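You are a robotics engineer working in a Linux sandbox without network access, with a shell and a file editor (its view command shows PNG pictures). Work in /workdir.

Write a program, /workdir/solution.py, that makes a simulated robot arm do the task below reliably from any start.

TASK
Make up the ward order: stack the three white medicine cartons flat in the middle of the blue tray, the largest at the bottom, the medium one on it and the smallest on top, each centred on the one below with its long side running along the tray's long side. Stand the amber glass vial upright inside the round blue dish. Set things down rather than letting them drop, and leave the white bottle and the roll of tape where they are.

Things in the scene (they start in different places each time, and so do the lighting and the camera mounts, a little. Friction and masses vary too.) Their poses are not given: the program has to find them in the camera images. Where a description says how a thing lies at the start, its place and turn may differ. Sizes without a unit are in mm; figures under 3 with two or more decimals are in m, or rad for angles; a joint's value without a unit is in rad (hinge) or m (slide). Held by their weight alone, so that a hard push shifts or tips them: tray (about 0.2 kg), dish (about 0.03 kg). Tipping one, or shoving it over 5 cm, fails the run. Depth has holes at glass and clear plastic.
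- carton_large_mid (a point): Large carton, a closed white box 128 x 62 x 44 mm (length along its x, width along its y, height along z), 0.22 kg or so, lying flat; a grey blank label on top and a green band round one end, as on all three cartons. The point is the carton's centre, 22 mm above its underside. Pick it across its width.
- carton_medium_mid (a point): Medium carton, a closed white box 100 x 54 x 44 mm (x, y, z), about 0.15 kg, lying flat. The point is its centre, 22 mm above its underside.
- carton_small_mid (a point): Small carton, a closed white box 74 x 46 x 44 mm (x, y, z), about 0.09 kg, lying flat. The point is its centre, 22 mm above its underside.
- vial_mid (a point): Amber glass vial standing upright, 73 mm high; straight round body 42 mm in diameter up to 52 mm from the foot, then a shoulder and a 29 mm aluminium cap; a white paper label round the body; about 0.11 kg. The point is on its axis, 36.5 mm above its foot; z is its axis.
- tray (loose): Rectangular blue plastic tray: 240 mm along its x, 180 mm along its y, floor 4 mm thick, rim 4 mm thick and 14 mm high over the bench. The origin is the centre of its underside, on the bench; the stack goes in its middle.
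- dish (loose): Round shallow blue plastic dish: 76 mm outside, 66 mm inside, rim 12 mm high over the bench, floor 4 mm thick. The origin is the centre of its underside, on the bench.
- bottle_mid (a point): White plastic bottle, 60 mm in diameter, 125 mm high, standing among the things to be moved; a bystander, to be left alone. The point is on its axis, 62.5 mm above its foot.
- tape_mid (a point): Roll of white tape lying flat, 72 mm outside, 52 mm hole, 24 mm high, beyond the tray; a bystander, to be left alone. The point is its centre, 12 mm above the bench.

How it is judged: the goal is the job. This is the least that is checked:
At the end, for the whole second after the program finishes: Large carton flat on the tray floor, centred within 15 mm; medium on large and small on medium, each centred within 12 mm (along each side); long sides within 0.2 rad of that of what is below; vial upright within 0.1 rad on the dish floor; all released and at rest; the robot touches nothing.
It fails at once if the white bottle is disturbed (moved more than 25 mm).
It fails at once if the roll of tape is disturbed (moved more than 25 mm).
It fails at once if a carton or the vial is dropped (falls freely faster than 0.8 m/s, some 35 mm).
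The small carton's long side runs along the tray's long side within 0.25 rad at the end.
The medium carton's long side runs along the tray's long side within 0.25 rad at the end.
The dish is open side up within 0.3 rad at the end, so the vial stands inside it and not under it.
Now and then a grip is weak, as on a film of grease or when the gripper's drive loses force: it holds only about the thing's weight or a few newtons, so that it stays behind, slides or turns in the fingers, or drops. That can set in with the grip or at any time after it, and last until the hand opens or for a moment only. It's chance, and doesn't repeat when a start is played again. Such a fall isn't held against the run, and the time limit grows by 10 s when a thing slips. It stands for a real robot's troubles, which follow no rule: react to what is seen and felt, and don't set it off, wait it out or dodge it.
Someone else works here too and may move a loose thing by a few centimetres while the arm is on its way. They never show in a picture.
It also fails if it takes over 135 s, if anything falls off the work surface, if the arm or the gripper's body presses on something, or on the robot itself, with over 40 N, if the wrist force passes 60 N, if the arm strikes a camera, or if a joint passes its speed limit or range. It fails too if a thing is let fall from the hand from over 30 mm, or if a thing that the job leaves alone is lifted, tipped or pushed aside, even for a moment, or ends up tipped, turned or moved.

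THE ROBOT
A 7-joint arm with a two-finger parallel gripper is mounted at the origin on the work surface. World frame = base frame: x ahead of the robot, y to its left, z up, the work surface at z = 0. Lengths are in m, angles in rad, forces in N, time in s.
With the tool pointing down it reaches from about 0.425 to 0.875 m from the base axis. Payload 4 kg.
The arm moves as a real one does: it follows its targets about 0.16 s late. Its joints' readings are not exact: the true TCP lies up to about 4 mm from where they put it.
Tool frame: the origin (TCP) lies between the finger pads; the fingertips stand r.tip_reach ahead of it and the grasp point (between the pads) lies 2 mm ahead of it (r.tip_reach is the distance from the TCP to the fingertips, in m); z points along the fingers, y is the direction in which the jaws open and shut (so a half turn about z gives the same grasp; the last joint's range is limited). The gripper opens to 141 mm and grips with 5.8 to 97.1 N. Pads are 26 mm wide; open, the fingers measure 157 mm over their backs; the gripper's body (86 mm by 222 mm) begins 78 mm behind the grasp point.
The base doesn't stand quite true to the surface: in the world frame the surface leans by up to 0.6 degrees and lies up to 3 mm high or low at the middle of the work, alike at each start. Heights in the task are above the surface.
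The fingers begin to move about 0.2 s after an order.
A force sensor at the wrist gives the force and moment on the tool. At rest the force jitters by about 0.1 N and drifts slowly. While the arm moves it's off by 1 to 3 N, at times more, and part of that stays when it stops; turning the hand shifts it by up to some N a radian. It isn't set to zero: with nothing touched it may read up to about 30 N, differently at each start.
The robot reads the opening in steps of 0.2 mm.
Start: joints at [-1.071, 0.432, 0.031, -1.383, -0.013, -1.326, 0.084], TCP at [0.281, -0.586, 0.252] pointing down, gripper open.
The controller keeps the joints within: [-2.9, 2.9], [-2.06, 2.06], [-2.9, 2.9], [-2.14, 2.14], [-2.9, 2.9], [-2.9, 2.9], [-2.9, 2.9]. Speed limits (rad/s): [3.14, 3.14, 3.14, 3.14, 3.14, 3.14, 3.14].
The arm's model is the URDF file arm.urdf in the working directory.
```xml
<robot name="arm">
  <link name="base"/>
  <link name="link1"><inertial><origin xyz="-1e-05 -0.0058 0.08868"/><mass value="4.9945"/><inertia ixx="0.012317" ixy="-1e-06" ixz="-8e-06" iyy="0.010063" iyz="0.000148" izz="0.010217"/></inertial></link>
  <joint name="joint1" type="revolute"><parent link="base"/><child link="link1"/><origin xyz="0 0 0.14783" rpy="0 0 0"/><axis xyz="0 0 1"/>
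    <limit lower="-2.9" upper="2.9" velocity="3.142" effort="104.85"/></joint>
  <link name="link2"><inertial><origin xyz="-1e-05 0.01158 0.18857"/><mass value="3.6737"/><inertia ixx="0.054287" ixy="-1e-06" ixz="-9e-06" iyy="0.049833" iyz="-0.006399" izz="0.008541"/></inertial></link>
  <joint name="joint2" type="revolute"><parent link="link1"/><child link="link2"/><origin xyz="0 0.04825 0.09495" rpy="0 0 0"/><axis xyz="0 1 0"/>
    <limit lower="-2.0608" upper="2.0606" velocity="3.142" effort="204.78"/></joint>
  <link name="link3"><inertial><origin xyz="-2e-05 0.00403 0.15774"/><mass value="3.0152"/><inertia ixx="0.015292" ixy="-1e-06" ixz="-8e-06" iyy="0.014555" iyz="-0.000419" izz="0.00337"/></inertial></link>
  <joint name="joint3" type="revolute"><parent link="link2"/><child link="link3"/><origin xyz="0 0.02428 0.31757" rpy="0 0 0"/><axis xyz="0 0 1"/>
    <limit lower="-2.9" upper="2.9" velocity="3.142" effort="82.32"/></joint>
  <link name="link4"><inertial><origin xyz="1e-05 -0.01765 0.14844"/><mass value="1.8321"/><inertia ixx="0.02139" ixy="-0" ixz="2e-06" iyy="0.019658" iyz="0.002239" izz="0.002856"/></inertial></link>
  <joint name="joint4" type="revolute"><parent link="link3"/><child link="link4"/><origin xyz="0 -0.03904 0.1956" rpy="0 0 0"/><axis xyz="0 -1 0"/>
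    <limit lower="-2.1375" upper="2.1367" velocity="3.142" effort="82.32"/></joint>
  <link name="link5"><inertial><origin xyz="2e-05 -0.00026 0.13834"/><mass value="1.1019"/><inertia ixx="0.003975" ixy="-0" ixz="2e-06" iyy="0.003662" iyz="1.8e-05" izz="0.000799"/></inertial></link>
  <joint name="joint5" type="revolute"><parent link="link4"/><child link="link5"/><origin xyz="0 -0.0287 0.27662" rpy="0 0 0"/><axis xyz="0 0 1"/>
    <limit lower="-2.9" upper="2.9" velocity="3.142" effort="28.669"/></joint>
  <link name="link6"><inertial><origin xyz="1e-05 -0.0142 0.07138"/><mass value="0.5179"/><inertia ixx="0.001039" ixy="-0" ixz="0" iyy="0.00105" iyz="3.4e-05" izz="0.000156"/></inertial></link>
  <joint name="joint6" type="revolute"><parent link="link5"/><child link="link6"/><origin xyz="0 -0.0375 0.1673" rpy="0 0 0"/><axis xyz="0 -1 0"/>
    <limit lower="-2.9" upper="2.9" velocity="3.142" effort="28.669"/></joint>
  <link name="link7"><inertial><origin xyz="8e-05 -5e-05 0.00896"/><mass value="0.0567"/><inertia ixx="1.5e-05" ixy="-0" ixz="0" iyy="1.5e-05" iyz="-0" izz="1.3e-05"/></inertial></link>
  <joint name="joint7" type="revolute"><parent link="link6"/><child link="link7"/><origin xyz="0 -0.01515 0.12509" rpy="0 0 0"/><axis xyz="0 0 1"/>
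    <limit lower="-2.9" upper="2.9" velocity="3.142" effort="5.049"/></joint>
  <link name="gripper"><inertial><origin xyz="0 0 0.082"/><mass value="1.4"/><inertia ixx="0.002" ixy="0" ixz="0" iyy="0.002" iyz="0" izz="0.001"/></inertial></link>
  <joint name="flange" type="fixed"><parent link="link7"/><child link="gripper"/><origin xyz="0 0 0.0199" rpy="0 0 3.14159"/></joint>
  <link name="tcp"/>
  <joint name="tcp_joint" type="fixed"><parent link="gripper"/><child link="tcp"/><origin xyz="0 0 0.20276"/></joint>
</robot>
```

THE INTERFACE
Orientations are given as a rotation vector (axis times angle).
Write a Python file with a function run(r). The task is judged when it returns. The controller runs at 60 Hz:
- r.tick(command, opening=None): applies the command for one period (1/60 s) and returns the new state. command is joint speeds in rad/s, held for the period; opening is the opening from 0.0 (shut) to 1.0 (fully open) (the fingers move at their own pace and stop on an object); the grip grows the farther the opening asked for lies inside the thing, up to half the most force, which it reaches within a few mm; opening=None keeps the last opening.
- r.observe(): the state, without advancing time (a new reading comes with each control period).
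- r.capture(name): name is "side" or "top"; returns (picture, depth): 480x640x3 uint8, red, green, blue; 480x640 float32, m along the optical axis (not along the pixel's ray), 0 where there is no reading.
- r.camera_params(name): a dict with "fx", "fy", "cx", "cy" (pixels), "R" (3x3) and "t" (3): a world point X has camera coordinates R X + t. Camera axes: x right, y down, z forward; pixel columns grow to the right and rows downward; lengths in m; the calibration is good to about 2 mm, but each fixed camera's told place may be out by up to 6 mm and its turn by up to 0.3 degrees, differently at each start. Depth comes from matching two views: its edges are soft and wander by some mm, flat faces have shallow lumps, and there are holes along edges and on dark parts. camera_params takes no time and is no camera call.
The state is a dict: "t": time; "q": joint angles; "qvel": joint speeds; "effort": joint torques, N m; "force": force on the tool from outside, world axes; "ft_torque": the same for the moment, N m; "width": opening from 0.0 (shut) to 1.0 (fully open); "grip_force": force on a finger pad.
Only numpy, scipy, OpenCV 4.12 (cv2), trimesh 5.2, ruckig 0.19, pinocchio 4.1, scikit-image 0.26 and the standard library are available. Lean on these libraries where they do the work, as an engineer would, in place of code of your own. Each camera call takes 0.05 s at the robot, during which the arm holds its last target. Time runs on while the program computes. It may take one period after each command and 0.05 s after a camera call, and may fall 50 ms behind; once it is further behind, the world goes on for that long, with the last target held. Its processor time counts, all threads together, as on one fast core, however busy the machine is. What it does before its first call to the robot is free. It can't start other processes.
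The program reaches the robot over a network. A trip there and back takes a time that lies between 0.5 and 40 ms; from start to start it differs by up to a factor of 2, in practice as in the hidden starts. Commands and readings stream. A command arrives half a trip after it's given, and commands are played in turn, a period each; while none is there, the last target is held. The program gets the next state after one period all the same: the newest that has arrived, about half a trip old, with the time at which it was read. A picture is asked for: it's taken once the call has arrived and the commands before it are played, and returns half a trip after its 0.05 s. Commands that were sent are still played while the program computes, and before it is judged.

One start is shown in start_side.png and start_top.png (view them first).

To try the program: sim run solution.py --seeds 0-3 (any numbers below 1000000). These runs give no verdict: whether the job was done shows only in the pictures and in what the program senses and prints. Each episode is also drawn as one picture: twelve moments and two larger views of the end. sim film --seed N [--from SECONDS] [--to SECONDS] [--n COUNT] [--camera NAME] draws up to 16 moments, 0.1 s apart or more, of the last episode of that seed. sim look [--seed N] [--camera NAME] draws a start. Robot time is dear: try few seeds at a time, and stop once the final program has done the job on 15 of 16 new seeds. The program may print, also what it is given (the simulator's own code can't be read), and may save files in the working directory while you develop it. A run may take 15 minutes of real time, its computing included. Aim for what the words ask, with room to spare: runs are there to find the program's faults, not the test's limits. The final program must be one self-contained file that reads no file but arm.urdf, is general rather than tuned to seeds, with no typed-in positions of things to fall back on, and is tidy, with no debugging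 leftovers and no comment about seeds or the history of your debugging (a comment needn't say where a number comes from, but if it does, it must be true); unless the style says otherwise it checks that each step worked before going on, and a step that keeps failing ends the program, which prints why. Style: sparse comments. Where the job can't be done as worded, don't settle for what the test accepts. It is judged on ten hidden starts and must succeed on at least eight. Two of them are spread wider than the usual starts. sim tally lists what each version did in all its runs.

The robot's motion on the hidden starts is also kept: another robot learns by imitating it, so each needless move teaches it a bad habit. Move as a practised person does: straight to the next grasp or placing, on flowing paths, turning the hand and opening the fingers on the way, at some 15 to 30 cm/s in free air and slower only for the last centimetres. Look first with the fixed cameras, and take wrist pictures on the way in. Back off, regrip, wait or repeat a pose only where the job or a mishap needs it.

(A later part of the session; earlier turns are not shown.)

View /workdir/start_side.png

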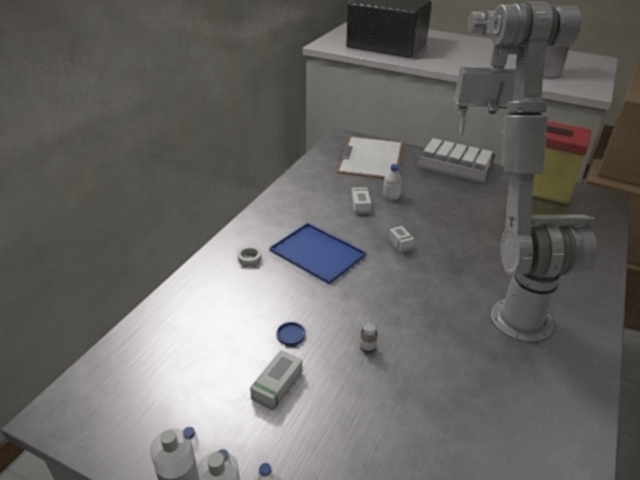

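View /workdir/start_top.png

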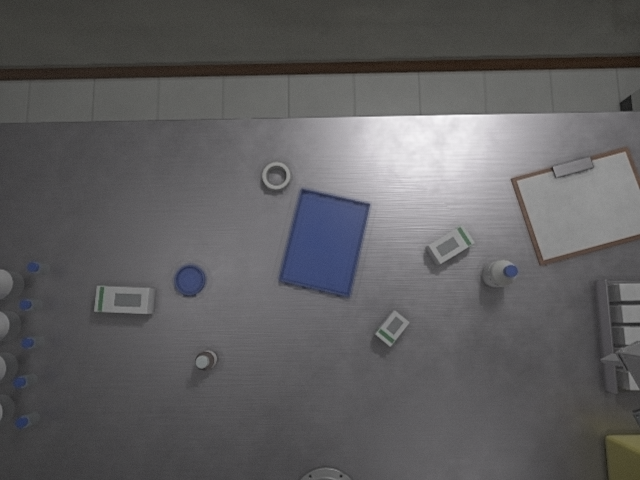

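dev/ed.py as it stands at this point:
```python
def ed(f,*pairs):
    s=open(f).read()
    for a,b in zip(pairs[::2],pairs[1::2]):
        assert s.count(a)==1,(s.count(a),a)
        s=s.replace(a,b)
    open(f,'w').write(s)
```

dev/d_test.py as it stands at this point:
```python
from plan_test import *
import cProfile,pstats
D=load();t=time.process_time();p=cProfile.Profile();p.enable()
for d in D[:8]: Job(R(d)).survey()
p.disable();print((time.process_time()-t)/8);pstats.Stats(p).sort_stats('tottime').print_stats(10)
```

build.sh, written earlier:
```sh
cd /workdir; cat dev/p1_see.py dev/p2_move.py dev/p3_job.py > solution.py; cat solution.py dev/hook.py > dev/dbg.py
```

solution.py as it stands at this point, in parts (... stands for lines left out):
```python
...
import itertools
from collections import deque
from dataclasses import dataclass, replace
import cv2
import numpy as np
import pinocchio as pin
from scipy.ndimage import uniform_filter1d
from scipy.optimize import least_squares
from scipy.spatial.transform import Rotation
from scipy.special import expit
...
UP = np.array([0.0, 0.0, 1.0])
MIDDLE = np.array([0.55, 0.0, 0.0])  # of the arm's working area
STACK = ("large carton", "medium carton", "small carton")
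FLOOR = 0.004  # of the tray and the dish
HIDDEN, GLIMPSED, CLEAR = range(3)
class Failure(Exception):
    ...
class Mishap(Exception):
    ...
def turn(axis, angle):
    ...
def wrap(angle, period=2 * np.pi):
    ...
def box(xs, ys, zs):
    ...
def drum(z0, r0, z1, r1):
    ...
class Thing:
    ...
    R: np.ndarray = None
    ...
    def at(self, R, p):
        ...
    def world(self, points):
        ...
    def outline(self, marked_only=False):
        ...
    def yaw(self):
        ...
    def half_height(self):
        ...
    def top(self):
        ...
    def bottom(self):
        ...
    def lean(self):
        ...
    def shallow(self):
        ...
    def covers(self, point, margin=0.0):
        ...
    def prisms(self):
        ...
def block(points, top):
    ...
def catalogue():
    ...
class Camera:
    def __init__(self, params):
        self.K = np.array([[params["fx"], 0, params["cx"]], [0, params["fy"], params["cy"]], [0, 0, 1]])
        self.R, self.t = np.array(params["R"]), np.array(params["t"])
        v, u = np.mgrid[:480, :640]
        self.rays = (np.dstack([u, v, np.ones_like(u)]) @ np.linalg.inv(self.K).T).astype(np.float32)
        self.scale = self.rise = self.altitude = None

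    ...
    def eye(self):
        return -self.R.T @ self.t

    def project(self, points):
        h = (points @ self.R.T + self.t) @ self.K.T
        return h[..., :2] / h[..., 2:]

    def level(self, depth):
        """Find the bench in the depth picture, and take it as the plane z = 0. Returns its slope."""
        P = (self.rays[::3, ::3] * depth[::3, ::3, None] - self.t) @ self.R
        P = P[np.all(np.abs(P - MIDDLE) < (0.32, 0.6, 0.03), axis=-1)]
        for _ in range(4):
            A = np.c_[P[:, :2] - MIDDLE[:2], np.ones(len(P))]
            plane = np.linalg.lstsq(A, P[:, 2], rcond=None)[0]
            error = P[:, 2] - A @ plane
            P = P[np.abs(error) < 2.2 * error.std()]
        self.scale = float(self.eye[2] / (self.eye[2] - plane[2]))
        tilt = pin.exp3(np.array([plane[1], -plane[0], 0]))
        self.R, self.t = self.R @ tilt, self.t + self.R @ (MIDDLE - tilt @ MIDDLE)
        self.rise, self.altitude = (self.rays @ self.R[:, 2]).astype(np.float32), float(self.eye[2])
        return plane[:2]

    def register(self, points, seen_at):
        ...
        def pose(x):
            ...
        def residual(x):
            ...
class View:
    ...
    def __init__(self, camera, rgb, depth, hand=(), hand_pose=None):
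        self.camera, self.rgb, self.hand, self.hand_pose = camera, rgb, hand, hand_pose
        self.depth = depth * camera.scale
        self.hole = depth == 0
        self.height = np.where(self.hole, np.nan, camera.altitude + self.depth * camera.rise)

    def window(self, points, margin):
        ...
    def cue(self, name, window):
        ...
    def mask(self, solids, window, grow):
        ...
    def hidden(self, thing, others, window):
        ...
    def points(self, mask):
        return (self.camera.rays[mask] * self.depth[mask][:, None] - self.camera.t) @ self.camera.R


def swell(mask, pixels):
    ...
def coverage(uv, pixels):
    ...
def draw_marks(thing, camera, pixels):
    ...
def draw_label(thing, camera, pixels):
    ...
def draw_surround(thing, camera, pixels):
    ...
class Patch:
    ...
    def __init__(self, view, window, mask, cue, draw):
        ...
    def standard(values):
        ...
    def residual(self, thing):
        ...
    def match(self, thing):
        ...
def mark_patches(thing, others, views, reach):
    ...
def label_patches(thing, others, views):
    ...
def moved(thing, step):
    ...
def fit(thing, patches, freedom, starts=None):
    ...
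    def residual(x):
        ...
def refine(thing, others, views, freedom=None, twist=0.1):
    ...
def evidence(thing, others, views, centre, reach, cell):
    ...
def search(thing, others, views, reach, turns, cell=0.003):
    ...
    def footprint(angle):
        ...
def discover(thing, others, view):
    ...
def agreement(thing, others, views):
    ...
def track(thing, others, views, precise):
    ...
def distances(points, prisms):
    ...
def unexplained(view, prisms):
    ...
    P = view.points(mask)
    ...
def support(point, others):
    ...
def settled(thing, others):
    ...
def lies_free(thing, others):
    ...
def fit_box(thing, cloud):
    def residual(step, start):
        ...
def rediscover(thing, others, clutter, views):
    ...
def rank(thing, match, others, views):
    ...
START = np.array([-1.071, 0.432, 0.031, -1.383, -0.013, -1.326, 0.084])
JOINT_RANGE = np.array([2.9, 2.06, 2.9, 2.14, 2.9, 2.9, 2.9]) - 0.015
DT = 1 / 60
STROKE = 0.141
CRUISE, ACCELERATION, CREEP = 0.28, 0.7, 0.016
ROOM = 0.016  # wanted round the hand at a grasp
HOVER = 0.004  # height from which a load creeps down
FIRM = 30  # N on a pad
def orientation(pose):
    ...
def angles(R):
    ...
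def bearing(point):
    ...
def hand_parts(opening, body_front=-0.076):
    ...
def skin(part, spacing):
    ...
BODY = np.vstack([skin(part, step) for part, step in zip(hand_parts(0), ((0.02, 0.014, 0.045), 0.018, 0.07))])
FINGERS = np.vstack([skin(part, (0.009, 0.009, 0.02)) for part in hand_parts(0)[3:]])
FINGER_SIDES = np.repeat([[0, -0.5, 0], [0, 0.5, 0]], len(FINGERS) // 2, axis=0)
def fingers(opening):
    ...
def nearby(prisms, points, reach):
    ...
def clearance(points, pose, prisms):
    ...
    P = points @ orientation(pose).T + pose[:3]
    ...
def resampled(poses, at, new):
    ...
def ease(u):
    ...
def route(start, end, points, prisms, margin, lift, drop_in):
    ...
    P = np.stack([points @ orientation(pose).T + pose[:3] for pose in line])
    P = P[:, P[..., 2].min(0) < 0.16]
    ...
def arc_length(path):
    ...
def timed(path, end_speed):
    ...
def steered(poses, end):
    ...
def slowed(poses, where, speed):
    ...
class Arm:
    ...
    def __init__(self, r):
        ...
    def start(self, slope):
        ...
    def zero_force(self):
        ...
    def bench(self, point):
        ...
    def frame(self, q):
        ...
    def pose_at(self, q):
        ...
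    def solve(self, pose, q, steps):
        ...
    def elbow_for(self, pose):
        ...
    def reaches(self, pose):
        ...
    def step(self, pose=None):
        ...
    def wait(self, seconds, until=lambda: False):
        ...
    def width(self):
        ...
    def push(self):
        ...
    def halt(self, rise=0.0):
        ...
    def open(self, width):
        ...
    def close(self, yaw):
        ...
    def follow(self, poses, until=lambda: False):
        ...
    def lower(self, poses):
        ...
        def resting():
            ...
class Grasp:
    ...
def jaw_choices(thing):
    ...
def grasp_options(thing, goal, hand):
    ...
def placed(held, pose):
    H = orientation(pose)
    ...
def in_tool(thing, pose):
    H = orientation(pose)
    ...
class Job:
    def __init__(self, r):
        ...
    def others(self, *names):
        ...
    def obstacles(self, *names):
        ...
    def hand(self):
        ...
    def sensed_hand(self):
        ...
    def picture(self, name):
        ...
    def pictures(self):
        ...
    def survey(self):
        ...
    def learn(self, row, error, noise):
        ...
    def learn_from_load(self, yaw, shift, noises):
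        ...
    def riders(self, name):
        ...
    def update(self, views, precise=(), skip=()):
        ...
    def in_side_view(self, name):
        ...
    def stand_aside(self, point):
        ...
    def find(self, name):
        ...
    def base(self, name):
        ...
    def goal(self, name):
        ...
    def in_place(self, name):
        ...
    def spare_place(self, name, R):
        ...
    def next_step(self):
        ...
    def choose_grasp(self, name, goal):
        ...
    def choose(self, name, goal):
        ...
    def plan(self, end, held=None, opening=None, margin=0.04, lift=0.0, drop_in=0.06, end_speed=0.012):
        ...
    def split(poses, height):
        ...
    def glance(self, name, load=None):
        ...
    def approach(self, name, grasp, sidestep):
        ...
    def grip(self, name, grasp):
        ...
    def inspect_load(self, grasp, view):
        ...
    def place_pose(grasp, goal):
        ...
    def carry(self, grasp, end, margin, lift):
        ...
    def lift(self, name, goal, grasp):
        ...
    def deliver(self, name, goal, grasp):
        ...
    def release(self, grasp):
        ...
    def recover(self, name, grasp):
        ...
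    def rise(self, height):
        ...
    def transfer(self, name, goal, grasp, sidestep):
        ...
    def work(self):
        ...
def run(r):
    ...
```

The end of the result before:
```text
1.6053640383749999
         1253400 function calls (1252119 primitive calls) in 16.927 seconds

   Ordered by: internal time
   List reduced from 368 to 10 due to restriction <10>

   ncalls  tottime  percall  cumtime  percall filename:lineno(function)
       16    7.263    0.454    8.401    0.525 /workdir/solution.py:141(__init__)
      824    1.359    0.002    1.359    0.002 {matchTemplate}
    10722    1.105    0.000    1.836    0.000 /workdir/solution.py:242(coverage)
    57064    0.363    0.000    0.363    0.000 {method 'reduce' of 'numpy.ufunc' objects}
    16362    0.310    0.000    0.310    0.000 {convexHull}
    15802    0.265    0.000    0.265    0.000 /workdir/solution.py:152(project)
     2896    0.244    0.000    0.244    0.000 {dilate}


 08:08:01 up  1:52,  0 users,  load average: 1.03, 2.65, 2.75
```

```bash
cd /workdir/dev; python3 - <<'E'
from ed import ed
ed('p1_see.py',
'''        v, u = np.mgrid[:480, :640]
        self.rays = (np.dstack([u, v, np.ones_like(u)]) @ np.linalg.inv(self.K).T).astype(np.float32)
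''','''        self.across = ((np.arange(640) - params["cx"]) / params["fx"]).astype(np.float32)
        self.down = ((np.arange(480) - params["cy"]) / params["fy"]).astype(np.float32)
''',
'''    def level(self, depth):''','''    def points(self, depth, v, u):
        z = depth[v, u]
        return (np.stack([self.across[u] * z, self.down[v] * z, z], -1) - self.t) @ self.R

    def level(self, depth):''',
'''        P = (self.rays[::3, ::3] * depth[::3, ::3, None] - self.t) @ self.R
''','''        P = self.points(depth, *np.mgrid[:480:4, :640:4])
''',
'''        self.rise, self.altitude = (self.rays @ self.R[:, 2]).astype(np.float32), float(self.eye[2])
''','''        a, b, c = self.R[:, 2].tolist()
        self.rise, self.altitude = a * self.across + (b * self.down + c)[:, None], float(self.eye[2])
''',
'''        return (self.camera.rays[mask] * self.depth[mask][:, None] - self.camera.t) @ self.camera.R
''','''        return self.camera.points(self.depth, *np.nonzero(mask))
''',
'''        self.height = np.where(self.hole, np.nan, camera.altitude + self.depth * camera.rise)
''','''        self.height = self.depth * camera.rise
        self.height += camera.altitude
        self.height[self.hole] = np.nan
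''')
E
sh build.sh; OMP_NUM_THREADS=1 python3 d_test.py | head -12| cut -c1-140; cd ..; mv data/run* old/; sim run solution.py --seeds 100-107 | cut -c1-220
```

```text
0.79759872825
         1260742 function calls (1259454 primitive calls) in 7.673 seconds

   Ordered by: internal time
   List reduced from 365 to 10 due to restriction <10>

   ncalls  tottime  percall  cumtime  percall filename:lineno(function)
      824    1.328    0.002    1.328    0.002 {matchTemplate}
    10793    0.905    0.000    1.628    0.000 /workdir/solution.py:249(coverage)
    57365    0.326    0.000    0.326    0.000 {method 'reduce' of 'numpy.ufunc' objects}
    16433    0.272    0.000    0.272    0.000 {convexHull}
seed 100: ran (34.48 s, 0.48 s of it while the program computed)
  peaks (forces smoothed over 0.04 s; joint_speed as a share of its limit): {'wrist_N': 9.66, 'joint_speed': 0.2}
  printed:
    large carton: the grip is weak, setting it back
    medium carton: the grip is weak, setting it back
    done: cartons stacked, vial in the dish
seed 101: ran (28.93 s, 1.27 s of it while the program computed)
  peaks (forces smoothed over 0.04 s; joint_speed as a share of its limit): {'wrist_N': 9.81, 'joint_speed': 0.38}
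  printed:
    large carton: the grip is weak, setting it back
    done: cartons stacked, vial in the dish
seed 102: ran (30.24 s, 1.48 s of it while the program computed)
  peaks (forces smoothed over 0.04 s; joint_speed as a share of its limit): {'wrist_N': 13.12, 'joint_speed': 0.38}; upsets: ['carton_large was moved 26 mm at 2.1 s']
  printed:
    large carton: the grip is weak, setting it back
    done: cartons stacked, vial in the dish
seed 103: ran (28.96 s, 1.39 s of it while the program computed)
  peaks (forces smoothed over 0.04 s; joint_speed as a share of its limit): {'wrist_N': 6.73, 'joint_speed': 0.45}; upsets: ['carton_large was moved 18 mm at 2.0 s']
  printed:
    done: cartons stacked, vial in the dish
seed 104: ran (26.24 s, 0.72 s of it while the program computed)
  peaks (forces smoothed over 0.04 s; joint_speed as a share of its limit): {'wrist_N': 11.72, 'joint_speed': 0.54}
  printed:
    done: cartons stacked, vial in the dish
seed 105: ran (29.4 s, 0.53 s of it while the program computed)
  peaks (forces smoothed over 0.04 s; joint_speed as a share of its limit): {'wrist_N': 8.26, 'joint_speed': 0.33}; upsets: ['carton_large was moved 29 mm at 1.8 s']
  printed:
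    done: cartons stacked, vial in the dish
seed 106: ran (30.14 s, 0.89 s of it while the program computed)
  peaks (forces smoothed over 0.04 s; joint_speed as a share of its limit): {'wrist_N': 11.09, 'joint_speed': 0.38}
  printed:
    done: cartons stacked, vial in the dish
seed 107: ran (30.13 s, 0.82 s of it while the program computed)
  peaks (forces smoothed over 0.04 s; joint_speed as a share of its limit): {'wrist_N': 8.38, 'joint_speed': 0.49}
  printed:
    done: cartons stacked, vial in the dish
seed 100 drawn, picture: /workdir/pics/film_69_100.png
seed 101 drawn, picture: /workdir/pics/film_69_101.png
seed 102 drawn, picture: /workdir/pics/film_69_102.png
seed 103 drawn, picture: /workdir/pics/film_69_103.png
seed 104 drawn, picture: /workdir/pics/film_69_104.png
seed 105 drawn, picture: /workdir/pics/film_69_105.png
seed 106 drawn, picture: /workdir/pics/film_69_106.png
seed 107 drawn, picture: /workdir/pics/film_69_107.png
8 run
```

```bash
cd /workdir; sim run solution.py --seeds 108-115 | grep -v -e printed -e drawn | cut -c1-220; sim tally | tail -4
```

View /workdir/pics/film_69_102.png

```text
seed 108: ran (29.87 s, 0.99 s of it while the program computed)
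  peaks (forces smoothed over 0.04 s; joint_speed as a share of its limit): {'wrist_N': 7.48, 'joint_speed': 0.41}; upsets: ['carton_large was moved 27 mm at 1.3 s']
    done: cartons stacked, vial in the dish
seed 109: ran (30.47 s, 0.97 s of it while the program computed)
  peaks (forces smoothed over 0.04 s; joint_speed as a share of its limit): {'wrist_N': 14.06, 'joint_speed': 0.25}
    medium carton: the grip is weak, setting it back
    done: cartons stacked, vial in the dish
seed 110: ran (39.78 s, 2.92 s of it while the program computed)
  peaks (forces smoothed over 0.04 s; joint_speed as a share of its limit): {'wrist_N': 10.2, 'joint_speed': 0.62}
    large carton: the grip is weak, setting it back
    large carton: it slipped out of the fingers
    done: cartons stacked, vial in the dish
seed 111: ran (29.24 s, 0.97 s of it while the program computed)
  peaks (forces smoothed over 0.04 s; joint_speed as a share of its limit): {'wrist_N': 7.08, 'joint_speed': 0.53}
    done: cartons stacked, vial in the dish
seed 112: ran (30.95 s, 0.35 s of it while the program computed)
  peaks (forces smoothed over 0.04 s; joint_speed as a share of its limit): {'wrist_N': 11.33, 'joint_speed': 0.34}
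    done: cartons stacked, vial in the dish
seed 113: ran (26.5 s, 0.24 s of it while the program computed)
  peaks (forces smoothed over 0.04 s; joint_speed as a share of its limit): {'wrist_N': 11.0, 'joint_speed': 0.55}
    done: cartons stacked, vial in the dish
seed 114: ran (30.09 s, 0.53 s of it while the program computed)
  peaks (forces smoothed over 0.04 s; joint_speed as a share of its limit): {'wrist_N': 9.8, 'joint_speed': 0.58}
    done: cartons stacked, vial in the dish
seed 115: ran (27.78 s, 0.32 s of it while the program computed)
  peaks (forces smoothed over 0.04 s; joint_speed as a share of its limit): {'wrist_N': 6.73, 'joint_speed': 0.35}
    done: cartons stacked, vial in the dish
8 run
version 20, dev/x32.py: 1 runs, on seeds 32; peak wrist force 12 N, highest fall 49 mm, largest shift of a thing to be left alone 0 mm
version 21, dev/dbg.py: 8 runs, on seeds 31,35-36,39,50-53; peak wrist force 12 N, highest fall 0 mm, largest shift of a thing to be left alone 0 mm
version 22, dev/th.py: 1 runs, on seeds 0; peak wrist force 0 N, highest fall 0 mm, largest shift of a thing to be left alone 0 mm
version 23, solution.py as it stands: 16 runs, on seeds 100-115; peak wrist force 14 N, highest fall 8 mm, largest shift of a thing to be left alone 0 mm
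```

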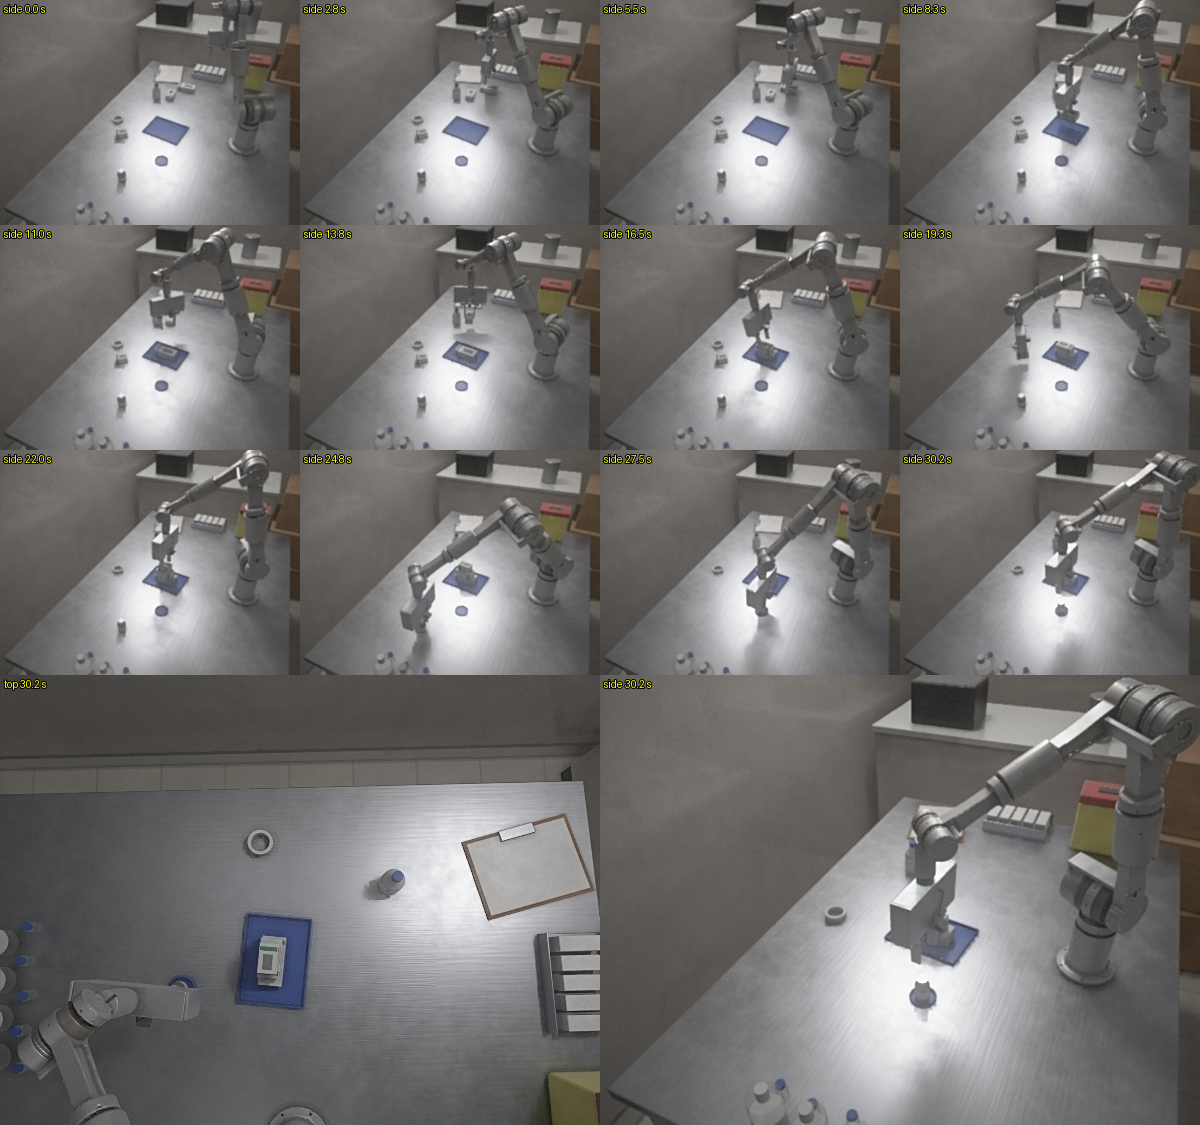

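```bash
cd /workdir; python3 -c "
import cv2,glob,numpy as np
T=[]
for s in range(100,116):
    im=cv2.imread(sorted(glob.glob(f'pics/film_*_{s}.png'))[-1])[675:]
    a=np.hstack([im[150:380,90:510],im[150:380,780:1070]]);cv2.putText(a,str(s),(3,18),0,.6,(0,255,255),2);T.append(cv2.resize(a,None,fx=1.4,fy=1.4,interpolation=cv2.INTER_CUBIC))
for k in(0,1):cv2.imwrite(f'dev/e{k}.png',np.vstack([np.hstack(T[k*8+i:k*8+i+2]) for i in range(0,8,2)]))"; grep -n '#' solution.py | cut -c1-150; grep -n -i -E 'seed|debug|pickle|open\(' solution.py; wc -l solution.py
```

View /workdir/dev/e0.png

View /workdir/dev/e1.png

```text
17:MIDDLE = np.array([0.55, 0.0, 0.0])  # of the arm's working area
19:FLOOR = 0.004  # of the tray and the dish
48:# ---------------------------------------------------------------- things
126:    profiles = {  # from height, radius to height, radius (mm); marked
138:# ---------------------------------------------------------------- seeing
264:    if thing.name in STACK and eye[2] < -thing.size[2] / 2:  # the underside is blank
447:    if guesses and thing.cue == "glass":  # its footprint is smeared along the line of sight
559:# ---------------------------------------------------------------- moving
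560:# A hand pose is x, y, z of the TCP, yaw, and tilt about the level jaw axis.
567:ROOM = 0.016  # wanted round the hand at a grasp
568:HOVER = 0.004  # height from which a load creeps down
569:FIRM = 30  # N on a pad
639:    for share in np.linspace(0, 1, 11):  # bow outward as far as the arm's least reach demands
858:# ---------------------------------------------------------------- the job
867:    held: Thing  # in the tool frame
943:        self.offset = np.zeros(5)  # where the cameras see the hand, less where the joints put it
948:    # -- what is where
999:        # Across the side camera's line of sight, the truth most likely lies between the two cameras.
1090:    # -- what is to be done
1170:        # No one grasp suits both ends: set it down somewhere free, and regrasp.
1181:    # -- doing it
1227:        if not seen:  # the fingertips might land on it
1240:        askew = np.ptp(self.things[name].outline() @ v) - grasp.width  # it squares up once it is lifted
1320:        # Ease to half force, so that on an early touch the load slides in the pads and spares the wrist.
752:        seed = np.r_[bearing(pose) - 0.9 * elbow, 0.4, elbow, -1.8, -0.7 * elbow, -0.9, bearing(pose) - pose[3]]
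754:            q, error = self.solve(pose + (0, 0, lift, 0, 0), seed, 12)
794:    def open(self, width):
1312:            arm.open(grasp.width + 0.004)
1341:        arm.open(grasp.width + 0.001)
1361:        arm.open(grasp.width + 0.004)
1424 solution.py
```

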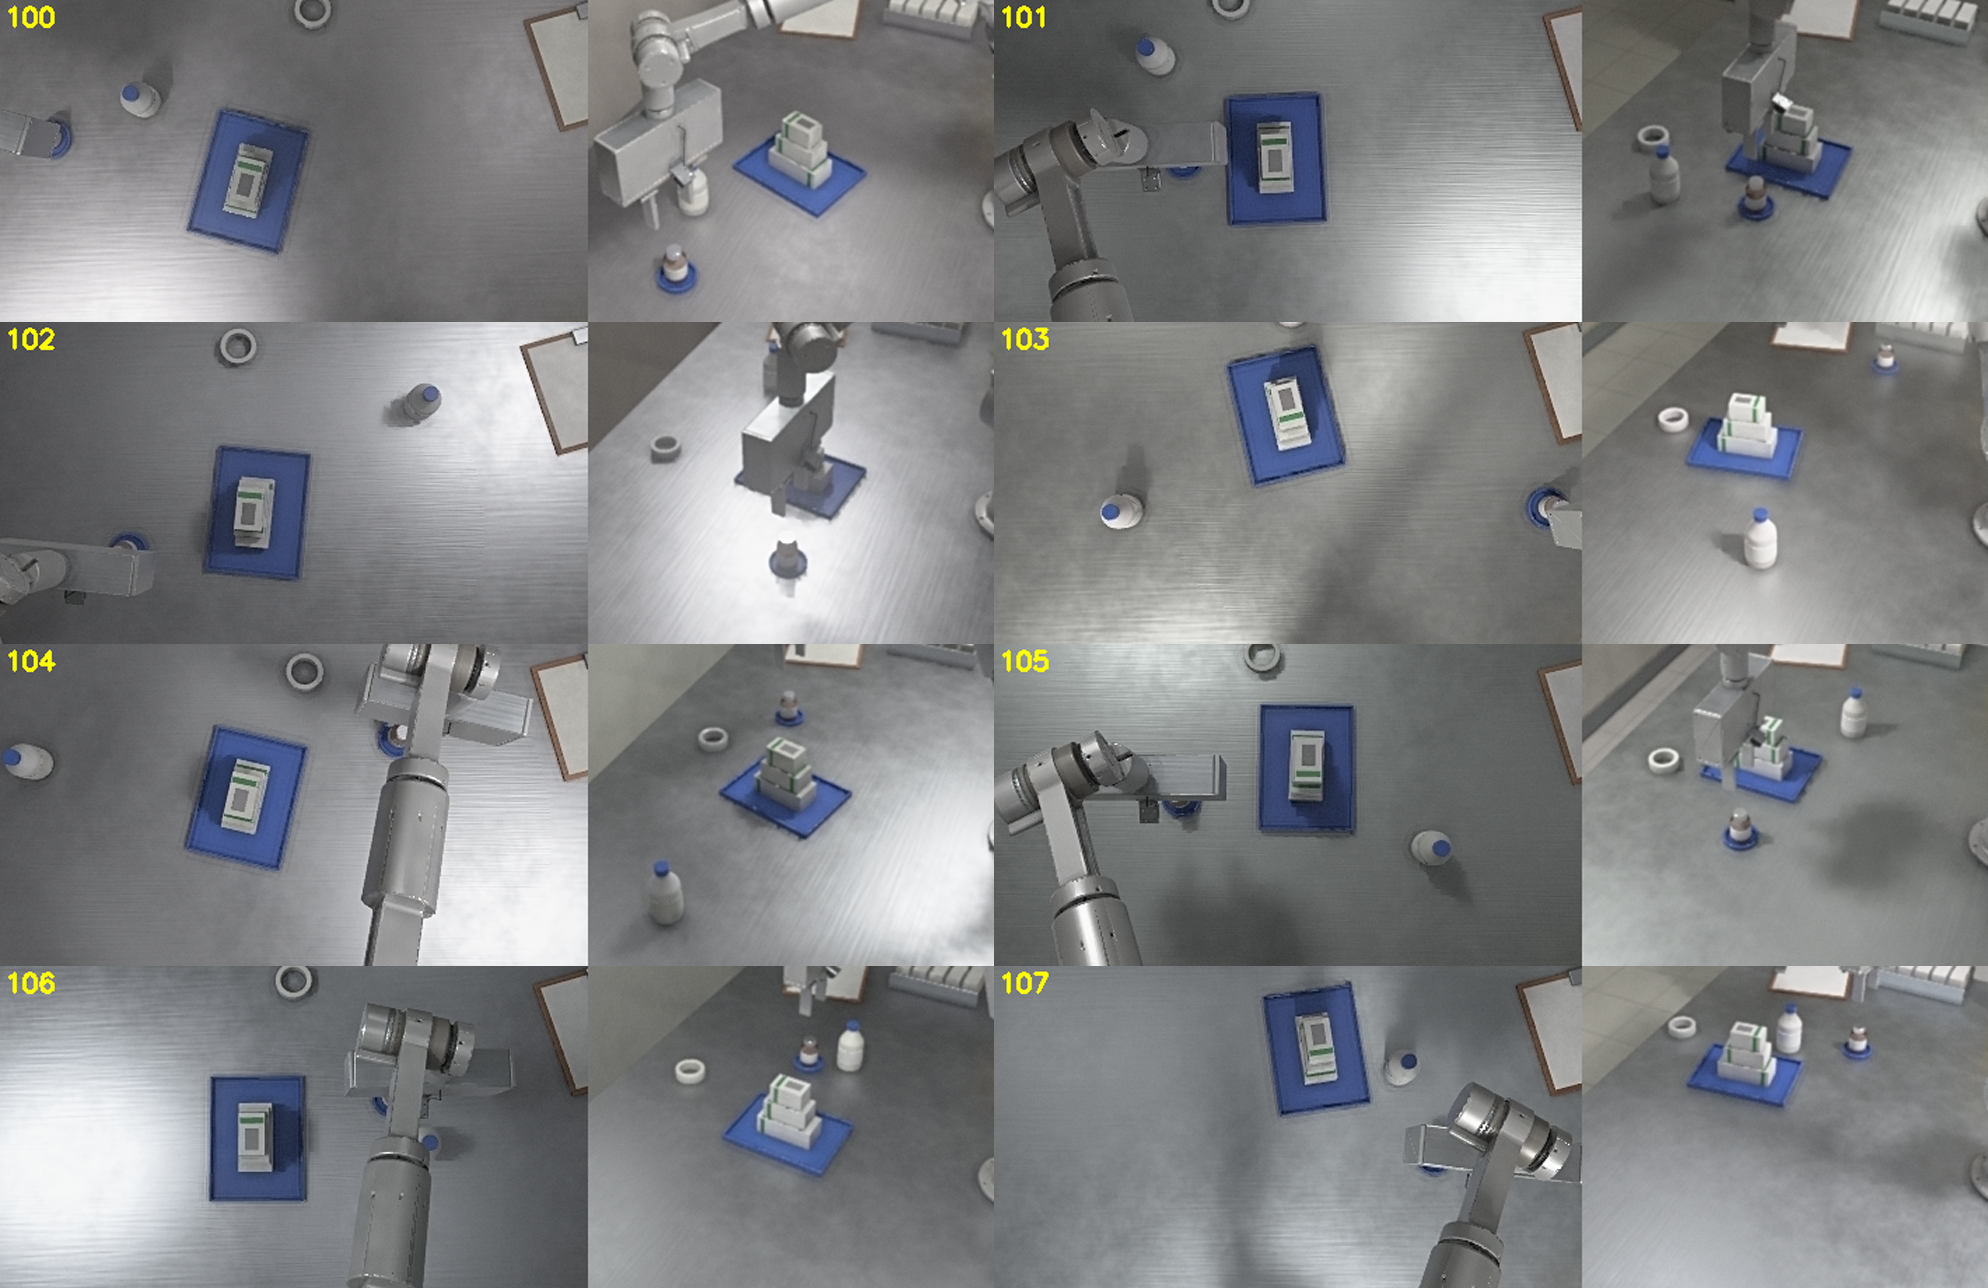

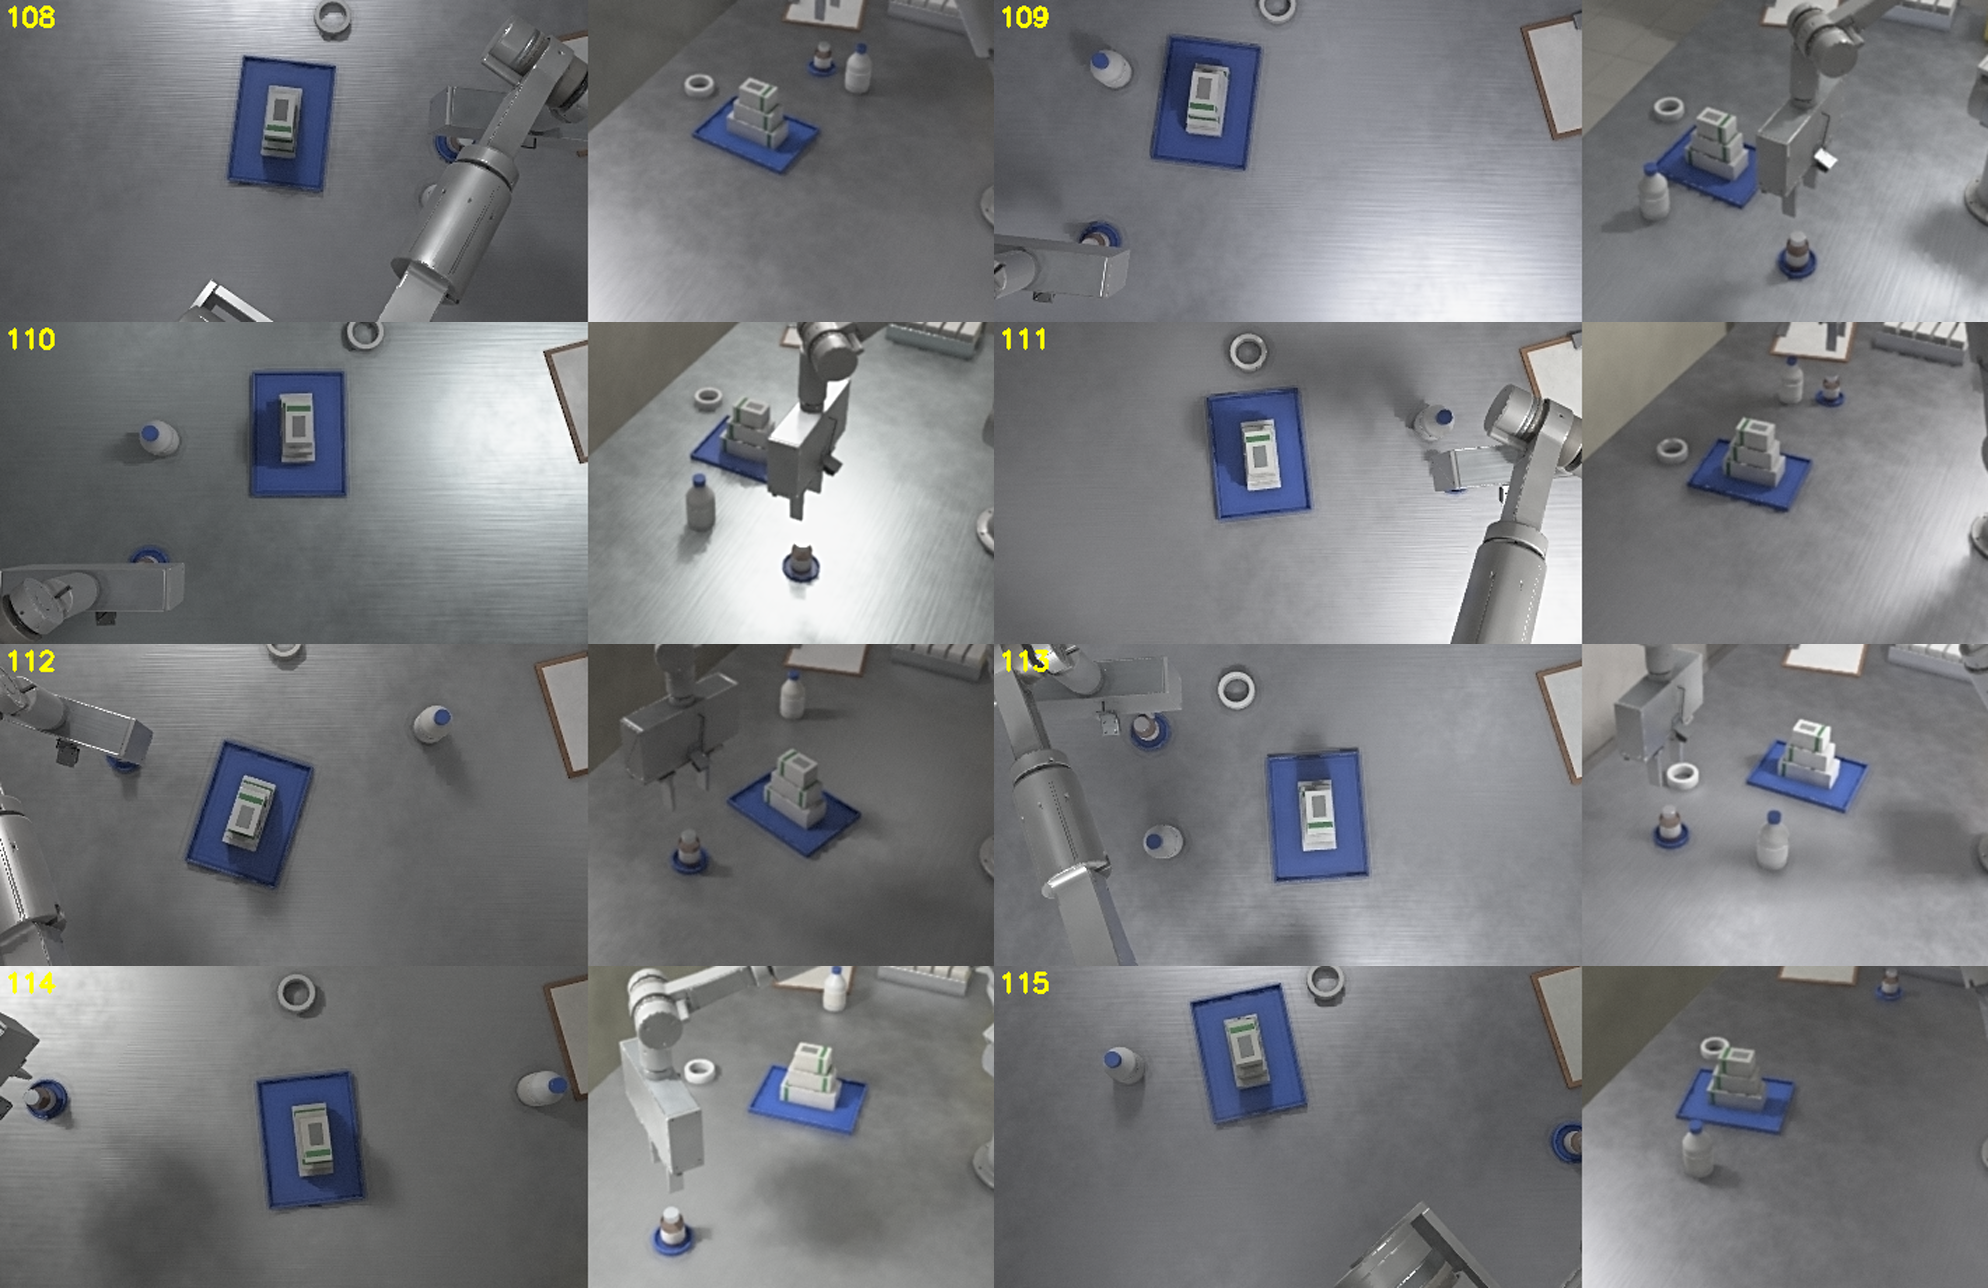

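```bash
cd /workdir && wc -l solution.py && python -m py_compile solution.py && echo ok; sim tally | tail -40
```

```text
1424 solution.py
ok
versions 1-11: 32 runs
version 12, dev/x.py: 1 runs, on seeds 7; peak wrist force 0 N, highest fall 0 mm, largest shift of a thing to be left alone 0 mm
version 13, dev/x.py: 1 runs, on seeds 12; peak wrist force 15 N, highest fall 2 mm, largest shift of a thing to be left alone 0 mm
version 14, dev/dbg.py: 12 runs, on seeds 30-41; peak wrist force 14 N, highest fall 12 mm, largest shift of a thing to be left alone 0 mm
version 15, dev/x3.py: 1 runs, on seeds 3; peak wrist force 11 N, highest fall 0 mm, largest shift of a thing to be left alone 0 mm
version 16, dev/x37.py: 1 runs, on seeds 37; peak wrist force 9 N, highest fall 47 mm, largest shift of a thing to be left alone 0 mm
version 17, dev/x34.py: 1 runs, on seeds 34; peak wrist force 13 N, highest fall 118 mm, largest shift of a thing to be left alone 0 mm
version 18, dev/x40.py: 1 runs, on seeds 40; peak wrist force 10 N, highest fall 83 mm, largest shift of a thing to be left alone 0 mm
version 19, dev/x32.py: 1 runs, on seeds 32; peak wrist force 9 N, highest fall 49 mm, largest shift of a thing to be left alone 0 mm
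version 20, dev/x32.py: 1 runs, on seeds 32; peak wrist force 12 N, highest fall 49 mm, largest shift of a thing to be left alone 0 mm
version 21, dev/dbg.py: 8 runs, on seeds 31,35-36,39,50-53; peak wrist force 12 N, highest fall 0 mm, largest shift of a thing to be left alone 0 mm
version 22, dev/th.py: 1 runs, on seeds 0; peak wrist force 0 N, highest fall 0 mm, largest shift of a thing to be left alone 0 mm
version 23, solution.py as it stands: 16 runs, on seeds 100-115; peak wrist force 14 N, highest fall 8 mm, largest shift of a thing to be left alone 0 mm
```

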